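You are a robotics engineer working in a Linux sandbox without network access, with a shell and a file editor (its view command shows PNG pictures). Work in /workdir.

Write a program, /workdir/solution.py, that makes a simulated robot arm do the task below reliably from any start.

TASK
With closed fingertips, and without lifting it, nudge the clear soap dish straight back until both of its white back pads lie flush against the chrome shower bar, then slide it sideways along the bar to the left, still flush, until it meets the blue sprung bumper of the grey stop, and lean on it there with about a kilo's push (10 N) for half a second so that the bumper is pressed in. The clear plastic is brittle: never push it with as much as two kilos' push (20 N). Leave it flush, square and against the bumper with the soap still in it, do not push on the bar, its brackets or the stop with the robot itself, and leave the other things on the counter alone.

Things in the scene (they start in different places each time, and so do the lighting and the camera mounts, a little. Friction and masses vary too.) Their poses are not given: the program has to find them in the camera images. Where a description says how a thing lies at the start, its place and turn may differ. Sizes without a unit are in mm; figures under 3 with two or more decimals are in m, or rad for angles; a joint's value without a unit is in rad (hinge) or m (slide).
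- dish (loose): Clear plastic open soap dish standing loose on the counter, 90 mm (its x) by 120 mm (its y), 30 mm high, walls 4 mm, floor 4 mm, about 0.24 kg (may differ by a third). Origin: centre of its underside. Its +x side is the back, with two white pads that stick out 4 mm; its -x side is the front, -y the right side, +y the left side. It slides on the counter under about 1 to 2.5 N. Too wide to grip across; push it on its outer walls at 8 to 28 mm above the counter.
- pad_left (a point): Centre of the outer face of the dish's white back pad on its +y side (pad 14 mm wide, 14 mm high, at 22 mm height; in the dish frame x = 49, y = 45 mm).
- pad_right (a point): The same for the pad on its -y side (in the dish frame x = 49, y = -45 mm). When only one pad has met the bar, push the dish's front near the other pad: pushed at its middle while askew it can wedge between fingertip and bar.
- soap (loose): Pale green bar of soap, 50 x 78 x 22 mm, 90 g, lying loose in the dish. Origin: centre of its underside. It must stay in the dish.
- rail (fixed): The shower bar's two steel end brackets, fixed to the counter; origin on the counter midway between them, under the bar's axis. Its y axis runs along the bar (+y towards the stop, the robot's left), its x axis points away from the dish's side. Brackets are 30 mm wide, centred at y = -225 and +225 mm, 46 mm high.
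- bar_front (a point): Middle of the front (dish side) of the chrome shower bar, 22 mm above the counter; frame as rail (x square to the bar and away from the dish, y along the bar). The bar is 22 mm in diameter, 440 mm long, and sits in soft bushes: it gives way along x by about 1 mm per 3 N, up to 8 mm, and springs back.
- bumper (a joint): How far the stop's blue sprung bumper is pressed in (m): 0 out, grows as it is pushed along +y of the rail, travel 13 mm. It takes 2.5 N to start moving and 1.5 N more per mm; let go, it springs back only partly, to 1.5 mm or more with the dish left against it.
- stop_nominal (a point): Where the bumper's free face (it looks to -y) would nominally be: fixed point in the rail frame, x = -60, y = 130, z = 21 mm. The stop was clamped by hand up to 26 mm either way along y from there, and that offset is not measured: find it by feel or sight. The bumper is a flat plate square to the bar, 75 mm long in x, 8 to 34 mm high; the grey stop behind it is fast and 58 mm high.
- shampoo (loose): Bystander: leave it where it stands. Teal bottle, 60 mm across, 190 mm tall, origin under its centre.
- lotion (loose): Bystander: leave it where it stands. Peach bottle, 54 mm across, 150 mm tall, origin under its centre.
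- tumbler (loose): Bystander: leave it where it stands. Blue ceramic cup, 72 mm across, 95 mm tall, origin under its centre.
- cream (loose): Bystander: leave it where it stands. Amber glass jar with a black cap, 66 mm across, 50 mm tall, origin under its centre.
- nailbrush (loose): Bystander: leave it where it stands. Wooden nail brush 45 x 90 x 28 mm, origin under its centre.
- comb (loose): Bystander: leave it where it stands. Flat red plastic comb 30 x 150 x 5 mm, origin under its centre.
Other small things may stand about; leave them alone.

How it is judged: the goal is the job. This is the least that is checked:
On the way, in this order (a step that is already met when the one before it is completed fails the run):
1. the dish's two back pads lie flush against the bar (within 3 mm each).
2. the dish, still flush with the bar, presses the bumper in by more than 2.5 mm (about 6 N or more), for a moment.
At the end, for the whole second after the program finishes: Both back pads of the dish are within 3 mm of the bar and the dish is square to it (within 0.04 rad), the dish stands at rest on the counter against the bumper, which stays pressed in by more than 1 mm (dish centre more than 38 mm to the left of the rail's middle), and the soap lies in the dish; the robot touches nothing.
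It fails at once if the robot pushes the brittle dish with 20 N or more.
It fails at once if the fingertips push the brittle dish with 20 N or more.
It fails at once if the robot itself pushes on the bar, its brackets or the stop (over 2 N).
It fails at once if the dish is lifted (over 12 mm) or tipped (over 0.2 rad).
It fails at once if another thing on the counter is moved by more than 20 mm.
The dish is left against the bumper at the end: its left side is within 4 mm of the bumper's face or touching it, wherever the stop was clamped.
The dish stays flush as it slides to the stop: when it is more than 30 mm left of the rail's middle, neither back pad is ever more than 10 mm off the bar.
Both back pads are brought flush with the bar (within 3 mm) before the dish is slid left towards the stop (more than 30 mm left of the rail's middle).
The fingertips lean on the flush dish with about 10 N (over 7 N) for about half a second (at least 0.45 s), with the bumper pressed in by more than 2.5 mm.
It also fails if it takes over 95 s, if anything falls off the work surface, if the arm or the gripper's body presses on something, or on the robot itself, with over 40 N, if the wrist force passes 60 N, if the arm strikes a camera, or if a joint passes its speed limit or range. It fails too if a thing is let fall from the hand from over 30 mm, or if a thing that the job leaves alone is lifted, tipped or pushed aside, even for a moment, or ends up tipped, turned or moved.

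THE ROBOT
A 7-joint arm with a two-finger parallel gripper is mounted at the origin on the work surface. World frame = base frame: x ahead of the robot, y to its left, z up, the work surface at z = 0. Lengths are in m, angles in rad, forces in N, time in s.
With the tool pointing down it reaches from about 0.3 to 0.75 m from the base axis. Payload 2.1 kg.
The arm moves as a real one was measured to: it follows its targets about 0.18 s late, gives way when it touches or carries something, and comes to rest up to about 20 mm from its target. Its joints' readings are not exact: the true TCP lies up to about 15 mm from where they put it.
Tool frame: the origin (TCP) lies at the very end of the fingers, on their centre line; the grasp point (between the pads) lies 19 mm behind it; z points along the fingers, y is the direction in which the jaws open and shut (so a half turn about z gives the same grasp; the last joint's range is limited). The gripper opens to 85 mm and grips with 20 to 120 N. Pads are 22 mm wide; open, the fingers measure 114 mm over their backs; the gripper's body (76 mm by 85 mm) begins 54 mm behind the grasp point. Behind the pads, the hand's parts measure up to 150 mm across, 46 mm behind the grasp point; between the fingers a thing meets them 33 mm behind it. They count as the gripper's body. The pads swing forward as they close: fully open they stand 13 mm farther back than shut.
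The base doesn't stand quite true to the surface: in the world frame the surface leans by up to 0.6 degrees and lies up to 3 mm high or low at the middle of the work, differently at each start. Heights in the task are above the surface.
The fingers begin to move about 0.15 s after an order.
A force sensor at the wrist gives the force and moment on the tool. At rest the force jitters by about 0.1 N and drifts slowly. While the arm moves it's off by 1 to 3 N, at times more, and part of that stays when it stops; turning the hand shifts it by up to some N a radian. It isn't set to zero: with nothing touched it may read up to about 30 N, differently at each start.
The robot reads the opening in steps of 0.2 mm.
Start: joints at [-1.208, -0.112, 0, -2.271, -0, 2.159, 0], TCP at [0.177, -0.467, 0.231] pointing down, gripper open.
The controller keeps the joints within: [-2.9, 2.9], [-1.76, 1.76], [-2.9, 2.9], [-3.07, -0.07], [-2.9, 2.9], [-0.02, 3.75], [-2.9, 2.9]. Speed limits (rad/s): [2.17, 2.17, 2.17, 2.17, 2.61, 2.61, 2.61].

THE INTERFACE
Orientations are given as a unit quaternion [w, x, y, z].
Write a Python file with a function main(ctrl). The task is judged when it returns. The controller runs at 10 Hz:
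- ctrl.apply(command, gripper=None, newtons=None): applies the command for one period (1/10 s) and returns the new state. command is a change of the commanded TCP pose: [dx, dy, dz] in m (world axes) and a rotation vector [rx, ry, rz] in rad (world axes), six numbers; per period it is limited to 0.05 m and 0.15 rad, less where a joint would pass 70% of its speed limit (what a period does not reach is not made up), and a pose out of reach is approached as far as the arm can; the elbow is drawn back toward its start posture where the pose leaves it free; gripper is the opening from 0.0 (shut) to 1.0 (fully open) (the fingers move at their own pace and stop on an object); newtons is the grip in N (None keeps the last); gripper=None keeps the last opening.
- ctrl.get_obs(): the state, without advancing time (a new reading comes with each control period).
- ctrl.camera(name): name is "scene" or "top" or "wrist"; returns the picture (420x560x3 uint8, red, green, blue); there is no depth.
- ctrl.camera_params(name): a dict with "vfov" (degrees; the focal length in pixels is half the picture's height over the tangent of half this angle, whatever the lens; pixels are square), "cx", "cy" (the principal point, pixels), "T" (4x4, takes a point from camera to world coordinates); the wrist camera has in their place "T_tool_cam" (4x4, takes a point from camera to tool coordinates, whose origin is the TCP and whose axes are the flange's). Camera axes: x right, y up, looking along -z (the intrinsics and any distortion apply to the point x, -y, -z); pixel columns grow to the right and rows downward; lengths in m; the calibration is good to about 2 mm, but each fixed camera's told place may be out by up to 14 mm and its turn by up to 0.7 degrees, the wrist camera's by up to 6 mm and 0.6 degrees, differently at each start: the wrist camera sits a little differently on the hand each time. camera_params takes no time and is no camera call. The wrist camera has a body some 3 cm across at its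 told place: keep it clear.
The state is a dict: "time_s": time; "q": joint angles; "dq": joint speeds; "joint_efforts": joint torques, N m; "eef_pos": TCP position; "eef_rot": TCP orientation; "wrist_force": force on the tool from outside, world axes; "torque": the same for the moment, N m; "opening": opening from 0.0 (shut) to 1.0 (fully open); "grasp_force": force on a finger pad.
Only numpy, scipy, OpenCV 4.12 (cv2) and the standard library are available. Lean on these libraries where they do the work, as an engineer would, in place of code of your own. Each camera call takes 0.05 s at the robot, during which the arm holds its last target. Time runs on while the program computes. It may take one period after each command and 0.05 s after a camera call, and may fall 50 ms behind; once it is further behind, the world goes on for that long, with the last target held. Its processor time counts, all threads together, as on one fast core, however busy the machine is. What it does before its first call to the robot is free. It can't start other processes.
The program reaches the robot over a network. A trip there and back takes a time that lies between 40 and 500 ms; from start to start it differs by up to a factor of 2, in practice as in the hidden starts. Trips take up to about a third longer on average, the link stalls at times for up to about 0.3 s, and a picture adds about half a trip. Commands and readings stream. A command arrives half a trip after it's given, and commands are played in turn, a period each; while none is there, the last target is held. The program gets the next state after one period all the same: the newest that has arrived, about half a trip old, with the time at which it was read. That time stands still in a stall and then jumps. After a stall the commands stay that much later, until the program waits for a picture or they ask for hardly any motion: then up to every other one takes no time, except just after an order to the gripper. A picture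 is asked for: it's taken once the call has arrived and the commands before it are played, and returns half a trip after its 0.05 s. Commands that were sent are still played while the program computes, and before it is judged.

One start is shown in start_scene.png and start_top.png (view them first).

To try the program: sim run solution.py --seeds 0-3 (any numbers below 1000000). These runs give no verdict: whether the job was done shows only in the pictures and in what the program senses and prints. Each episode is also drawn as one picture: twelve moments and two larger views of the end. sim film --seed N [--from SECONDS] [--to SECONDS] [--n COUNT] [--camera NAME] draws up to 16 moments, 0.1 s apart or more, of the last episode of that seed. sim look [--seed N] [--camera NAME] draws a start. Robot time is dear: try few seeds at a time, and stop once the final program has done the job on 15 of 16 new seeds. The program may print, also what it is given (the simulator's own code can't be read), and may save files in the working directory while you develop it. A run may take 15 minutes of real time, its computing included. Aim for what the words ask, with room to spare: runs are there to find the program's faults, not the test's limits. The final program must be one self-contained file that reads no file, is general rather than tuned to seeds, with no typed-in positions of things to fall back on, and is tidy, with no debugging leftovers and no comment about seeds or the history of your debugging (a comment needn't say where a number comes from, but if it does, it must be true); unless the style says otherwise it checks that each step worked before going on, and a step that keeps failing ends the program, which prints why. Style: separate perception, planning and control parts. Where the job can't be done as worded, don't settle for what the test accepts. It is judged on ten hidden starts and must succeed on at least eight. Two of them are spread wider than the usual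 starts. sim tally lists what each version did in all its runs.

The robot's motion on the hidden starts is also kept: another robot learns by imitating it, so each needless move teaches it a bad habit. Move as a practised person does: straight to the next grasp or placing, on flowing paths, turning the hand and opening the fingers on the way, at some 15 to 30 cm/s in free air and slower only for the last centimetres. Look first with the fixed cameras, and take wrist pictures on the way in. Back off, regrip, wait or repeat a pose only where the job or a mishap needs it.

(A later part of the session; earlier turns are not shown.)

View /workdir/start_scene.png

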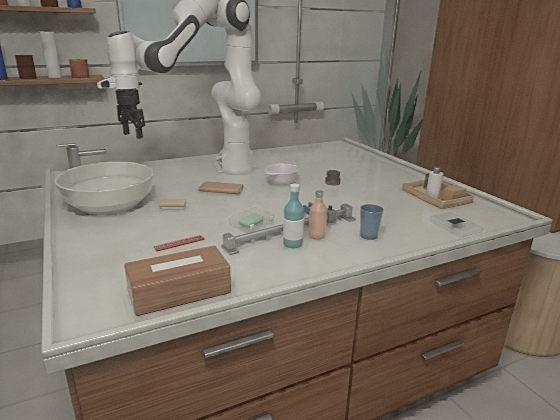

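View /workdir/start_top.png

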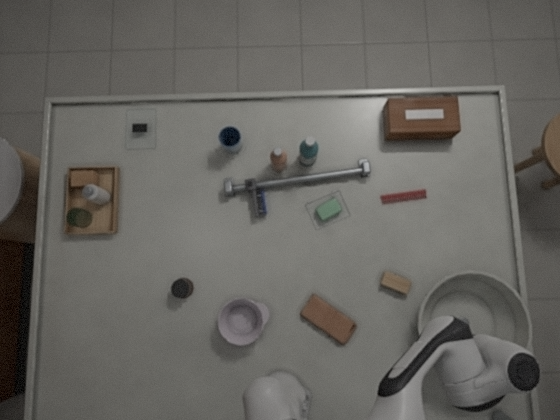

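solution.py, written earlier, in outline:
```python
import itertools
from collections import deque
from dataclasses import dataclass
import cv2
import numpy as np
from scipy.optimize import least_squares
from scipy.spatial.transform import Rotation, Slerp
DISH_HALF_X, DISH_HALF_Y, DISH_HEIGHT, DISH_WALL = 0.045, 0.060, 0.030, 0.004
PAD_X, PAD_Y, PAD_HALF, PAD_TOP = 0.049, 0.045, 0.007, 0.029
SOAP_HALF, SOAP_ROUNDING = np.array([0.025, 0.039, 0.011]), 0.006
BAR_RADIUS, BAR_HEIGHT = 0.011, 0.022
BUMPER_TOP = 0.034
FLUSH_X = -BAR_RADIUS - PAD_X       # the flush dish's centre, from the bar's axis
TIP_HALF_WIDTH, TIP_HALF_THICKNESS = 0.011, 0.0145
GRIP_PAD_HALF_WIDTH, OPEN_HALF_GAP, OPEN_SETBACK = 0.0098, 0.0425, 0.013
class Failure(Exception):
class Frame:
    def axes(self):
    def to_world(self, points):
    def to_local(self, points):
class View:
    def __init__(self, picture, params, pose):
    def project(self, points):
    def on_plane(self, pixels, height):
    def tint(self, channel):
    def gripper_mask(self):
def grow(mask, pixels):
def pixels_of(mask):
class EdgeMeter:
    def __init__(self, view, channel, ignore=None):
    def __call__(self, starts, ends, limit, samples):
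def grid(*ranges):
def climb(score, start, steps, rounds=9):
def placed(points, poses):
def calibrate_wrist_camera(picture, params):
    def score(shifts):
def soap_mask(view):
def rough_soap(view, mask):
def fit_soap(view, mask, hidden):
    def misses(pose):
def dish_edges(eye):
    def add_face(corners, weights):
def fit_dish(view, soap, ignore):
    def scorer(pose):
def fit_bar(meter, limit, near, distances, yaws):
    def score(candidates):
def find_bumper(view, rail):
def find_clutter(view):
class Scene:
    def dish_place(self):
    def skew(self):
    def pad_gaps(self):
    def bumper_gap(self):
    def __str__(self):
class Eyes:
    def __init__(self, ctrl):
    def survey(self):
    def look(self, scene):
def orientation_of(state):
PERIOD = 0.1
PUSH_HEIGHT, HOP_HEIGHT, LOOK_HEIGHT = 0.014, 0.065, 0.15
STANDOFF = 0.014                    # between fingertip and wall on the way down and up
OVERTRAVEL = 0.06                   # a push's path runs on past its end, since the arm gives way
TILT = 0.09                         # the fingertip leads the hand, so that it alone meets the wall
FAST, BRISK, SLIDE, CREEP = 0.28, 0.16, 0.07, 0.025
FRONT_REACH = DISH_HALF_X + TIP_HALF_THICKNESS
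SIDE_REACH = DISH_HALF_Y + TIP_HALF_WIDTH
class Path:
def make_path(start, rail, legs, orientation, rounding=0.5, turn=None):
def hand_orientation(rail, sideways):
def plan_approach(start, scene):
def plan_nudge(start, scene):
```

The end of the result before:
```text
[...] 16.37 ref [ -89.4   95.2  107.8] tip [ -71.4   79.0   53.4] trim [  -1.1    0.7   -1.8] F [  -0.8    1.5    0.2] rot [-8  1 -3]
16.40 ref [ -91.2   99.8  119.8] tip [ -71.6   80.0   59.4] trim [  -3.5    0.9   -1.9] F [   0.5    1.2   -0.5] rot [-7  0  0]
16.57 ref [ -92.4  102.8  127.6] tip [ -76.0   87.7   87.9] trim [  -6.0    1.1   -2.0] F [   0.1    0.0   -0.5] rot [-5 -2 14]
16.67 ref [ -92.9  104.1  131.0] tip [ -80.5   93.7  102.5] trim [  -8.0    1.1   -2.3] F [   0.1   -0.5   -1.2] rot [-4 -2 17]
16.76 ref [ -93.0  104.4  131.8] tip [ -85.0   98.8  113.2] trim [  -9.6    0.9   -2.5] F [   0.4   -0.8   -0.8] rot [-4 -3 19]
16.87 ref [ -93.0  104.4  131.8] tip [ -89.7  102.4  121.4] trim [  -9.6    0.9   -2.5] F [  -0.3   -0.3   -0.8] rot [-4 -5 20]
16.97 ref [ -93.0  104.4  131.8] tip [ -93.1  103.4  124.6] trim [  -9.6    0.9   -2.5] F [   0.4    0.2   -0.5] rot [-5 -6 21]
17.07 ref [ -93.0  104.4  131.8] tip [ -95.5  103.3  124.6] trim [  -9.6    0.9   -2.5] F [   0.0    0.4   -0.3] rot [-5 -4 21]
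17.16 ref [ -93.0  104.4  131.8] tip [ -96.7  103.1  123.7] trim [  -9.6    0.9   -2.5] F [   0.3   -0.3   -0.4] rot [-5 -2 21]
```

```bash
cd /workdir; cat > dev/t5.py <<'E'
import sys,pickle,time; sys.path.insert(0,'.')
import solution as S
from solution import *
np.set_printoptions(precision=1,suppress=True)
# straightness of bar far edge
D=pickle.load(open('dev/s1_0.pkl','rb')); im=D['pics'][3][2].astype(float).mean(2)
g=cv2.Sobel(cv2.GaussianBlur(im,(0,0),1),-1,1,0); rows=np.arange(20,330); us=[]
for r in rows:
    seg=g[r,515:545]; k=seg.argmax(); us.append(515+k+.5*(seg[k-1]-seg[k+1])/(seg[k-1]-2*seg[k]+seg[k+1]))
p=np.polyfit(rows-210,us,2); print('bar edge',p[0],p[1:], 'k1~',p[0]*336**2/(p[2]-277), np.std(us-np.polyval(p,rows-210)))
for name,touch in (('s1_1',10.4),('s1_0',8.1),('rec/s0',10.4),('rec/s1',8.1)):
    D=pickle.load(open(f'dev/{name}.pkl','rb')); P=D['par']
    W=[p for p in D['pics'] if p[0]=='wrist']
    M=calibrate_wrist_camera(W[0][2],P['wrist']); print(name,'touch',touch,(M-P['wrist']['T_tool_cam'])[:3,3]*1000)
    for n,tag,im,_,o in W[1:]:
        if tag=='f': continue
        T=np.eye(4); T[:3,:3]=Rotation.from_quat(o['eef_rot'],scalar_first=True).as_matrix(); T[:3,3]=o['eef_pos']
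        v=View(im,P['wrist'],T@M); m=soap_mask(v); g=grow(v.gripper_mask(),4); zs=[]
        for r in (.004,.006,.008,.010):
            S.SOAP_ROUNDING=r; s=fit_soap(v,m,g); zs.append(s.origin[2]*1000)
        s.origin=v.on_plane(v.project(s.origin),0.006)
        d,q=fit_dish(v,s,g|grow(m,4))
        print(' ',tag,'cam',v.position*1000,'soap z',np.array(zs),'dish',d.origin*1000,'%.3f q %.2f'%(d.yaw,q))
E
python3 dev/t5.py; python3 -c "
import cv2,pickle,numpy as np
D=pickle.load(open('dev/s1_0.pkl','rb')); a=D['pics'][9][2][110:330,380:560,::-1]; b=D['pics'][10][2][0:220,250:430,::-1]
cv2.imwrite('m.png',cv2.resize(np.hstack([a,b]),None,fx=4,fy=4,interpolation=cv2.INTER_CUBIC))"
```

View /workdir/m.png

```text
bar edge -2.782433281909362e-07 [ -0.  530.5] k1~ -0.0001239132833409643 0.06660646711630004
s1_1 touch 10.4 [-3.4  2.1  2.8]
  a cam [422.7 -37.4 318.2] soap z [-7.7 -2.9  2.3  8. ] dish [ 499.6 -135.5   10.3] -0.145 q 5.49
  b cam [429.5 -39.3 249.1] soap z [-5.7 -1.5  3.1  8. ] dish [ 501.5 -133.2    8.5] -0.142 q 5.31
  c cam [424.2 -39.6 188.7] soap z [-4.5 -0.6  3.6  7.9] dish [ 503.1 -131.5    6. ] -0.147 q 4.65
  d cam [422.9 -73.1 189.3] soap z [-3.5 -0.2  3.3  7.1] dish [ 501.1 -128.3    9.2] -0.153 q 3.53
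  e cam [ 483.3 -139.5  206.5] soap z [-2.6 -0.8  1.8  4.8] dish [ 495.3 -138.5    3.6] -0.166 q 1.76
s1_0 touch 8.1 [-2.6 -3.8  2. ]
  a cam [386.  150.1 318.4] soap z [-9.5 -4.5  1.   7. ] dish [492.4  47.3   8.1] 0.230 q 5.59
  b cam [391.7 151.2 250.8] soap z [-7.5 -3.2  1.8  6.9] dish [492.7  49.8   7.4] 0.229 q 5.42
  c cam [386.5 150.8 189.4] soap z [-6.2 -2.1  2.   6.5] dish [492.7  52.7   7.9] 0.226 q 3.16
  d cam [392.5 113.2 187.8] soap z [-5.1 -1.7  2.   6. ] dish [492.   51.9   7.3] 0.225 q 4.18
  e cam [448.7  54.1 208.1] soap z [-3.7 -1.7  0.8  3.7] dish [491.4  50.2   6.5] 0.197 q 0.97
rec/s0 touch 10.4 [-3.4  2.2  2.8]
  29 cam [439.3 -28.8 286.4] soap z [-6.3 -1.9  3.   8.3] dish [ 500.3 -132.7   10.6] -0.153 q 5.27
  86 cam [ 499.4 -145.8  205.3] soap z [-2.5 -0.2  2.7  5.6] dish [ 530.6 -142.6   13.4] -0.182 q 2.62
  165 cam [521.8  35.2 265.7] soap z [-1.2  1.6  4.9  8.5] dish [581.1  14.2   1. ] -0.151 q 2.70
rec/s1 touch 8.1 [-2.7 -3.8  2. ]
  32 cam [372.3 133.7 288.4] soap z [-9.2 -4.3  1.1  6.8] dish [492.2  48.2   7.2] 0.233 q 5.49
  92 cam [516.3  38.7 204.5] soap z [-3.7 -1.9  0.4  3.1] dish [535.7  51.9  11.5] 0.197 q 2.78
  168 cam [471.  166.1 266.5] soap z [-4.2 -1.9  0.8  4. ] dish [511.2 167.9  13.4] 0.156 q 2.91
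```

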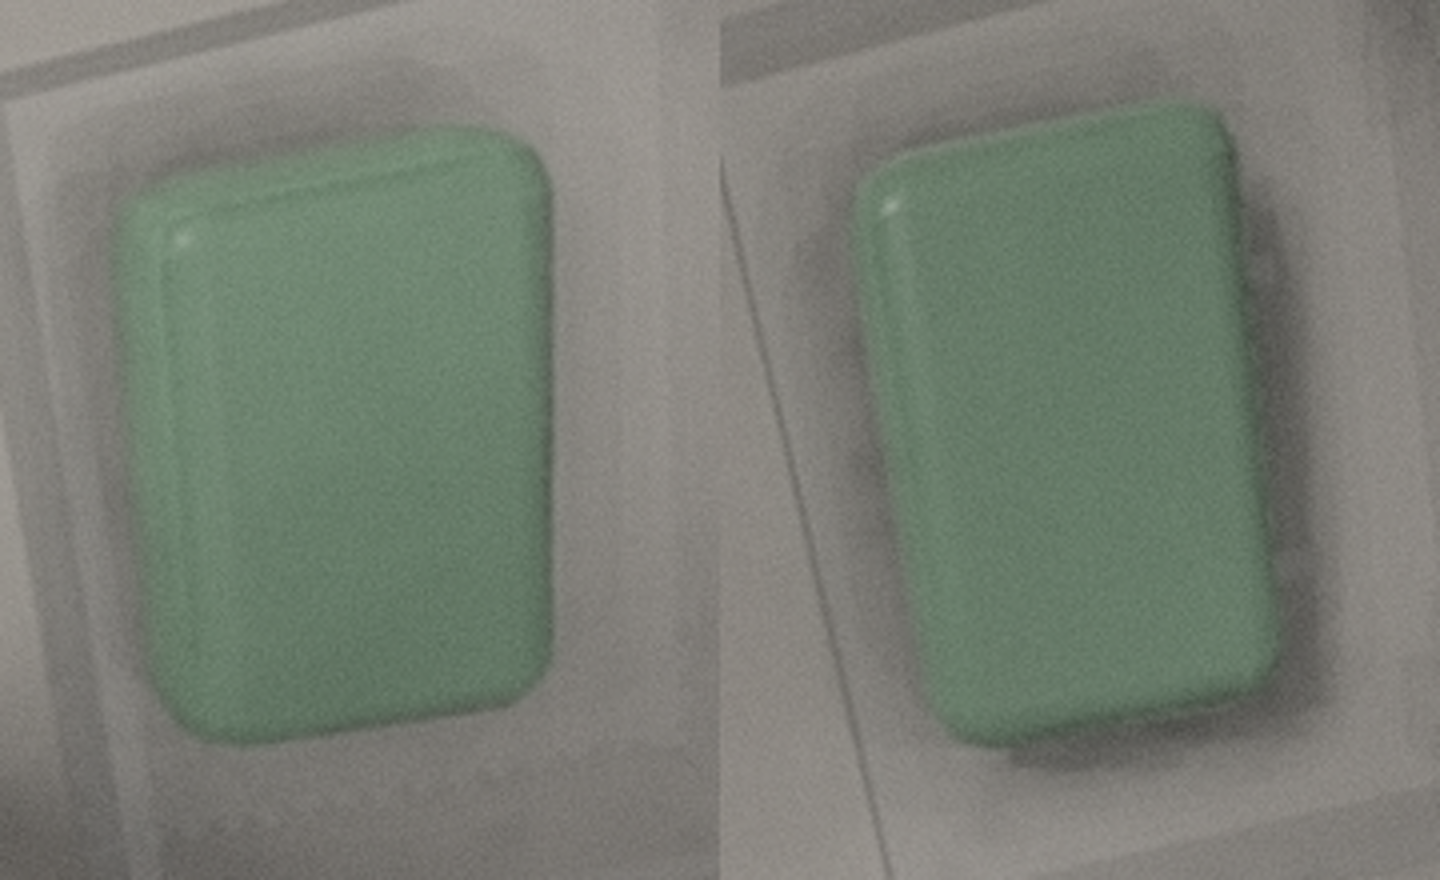

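```bash
cd /workdir; cat > dev/t6.py <<'E'
import sys,pickle,time; sys.path.insert(0,'.')
import solution as S
from solution import *
np.set_printoptions(precision=2,suppress=True)
V=[]
for name,touch in (('s1_1',9.8),('s1_0',7.5),('rec/s0',9.8),('rec/s1',7.5)):
    D=pickle.load(open(f'dev/{name}.pkl','rb')); P=D['par']
    W=[p for p in D['pics'] if p[0]=='wrist']
    M=calibrate_wrist_camera(W[0][2],P['wrist'])
    for n,tag,im,_,o in W[1:]:
        if tag=='f': continue
        T=np.eye(4); T[:3,:3]=Rotation.from_quat(o['eef_rot'],scalar_first=True).as_matrix(); T[:3,3]=o['eef_pos']
        v=View(im,P['wrist'],T@M); m=soap_mask(v); g=grow(v.gripper_mask(),4)
        b=np.ones_like(m); b[2:-2,2:-2]=0
        out=pixels_of(grow(m,1)&grow(~m,1)&~g&~b)[::3]; s=fit_soap(v,m,g); s.origin=v.on_plane(v.project(s.origin),touch/1000)
        V.append((v.on_plane(out,0.),v.on_plane(out,1.),touch/1000,s,name,tag))
def one(sh,k,pose):
    lo,hi,z,s=V[k][:4]; H=sh[:3]; r=sh[3]; mid=sh[4]
    rays=lo[:,None]+(hi-lo)[:,None]*(pose[2]+mid+np.linspace(-1,1,20)*H[2])[:,None]
    by=np.abs(Frame(pose[:3]+[0,0,mid],pose[3]).to_local(rays))-H+r
    return 1000*((np.linalg.norm(np.maximum(by,0),axis=2)+np.minimum(by.max(2),0)).min(1)-r)
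for free in ([0,1,2,3,4],[0,1,2,3],[0,1,3],[2,3,4]):
    sh0=np.array([.025,.039,.011,.006,.015])
    def res(p):
        sh=sh0.copy(); sh[free]=p[:len(free)]; q=p[len(free):].reshape(-1,3)
        return np.concatenate([one(sh,k,np.array([q[k,0],q[k,1],V[k][2],q[k,2]])) for k in range(len(V))])
    r=least_squares(res,np.r_[sh0[free],np.ravel([[*v[3].origin[:2],v[3].yaw] for v in V])],x_scale='jac',max_nfev=25)
    sh=sh0.copy(); sh[free]=r.x[:len(free)]; print(sh*1000,np.std(r.fun))
    print(np.array([least_squares(lambda p:one(sh,k,p),[*v[3].origin,v[3].yaw]).x[2]-v[2] for k,v in enumerate(V)])*1000)
E
python3 dev/t6.py
```

```text
[24.67 38.96 11.36  8.66 10.34] 0.4692342089390179
[-0.17  0.07 -0.02 -0.34 -0.95  0.79  1.01  0.73  0.58 -0.42  0.26 -0.88
  1.81  0.73 -0.81  0.08]
[24.14 38.12 10.9   8.41 15.  ] 0.48661749694972034
[ 1.92  0.66 -0.65 -1.07 -1.49  2.95  1.7   0.12 -0.12 -0.84  1.64 -1.4
  2.56  2.24 -1.32  0.9 ]
[24.13 38.12 11.    8.49 15.  ] 0.4867962995360131
[ 1.93  0.64 -0.72 -1.1  -1.44  2.95  1.68  0.06 -0.16 -0.82  1.64 -1.37
  2.6   2.23 -1.28  0.95]
[25.   39.   11.17  8.93  9.96] 0.4929715065646687
[-0.37  0.16  0.32 -0.09 -1.77  0.68  1.18  1.17  0.93 -0.59  0.2  -1.04
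  1.47  0.72 -1.07 -0.41]
```

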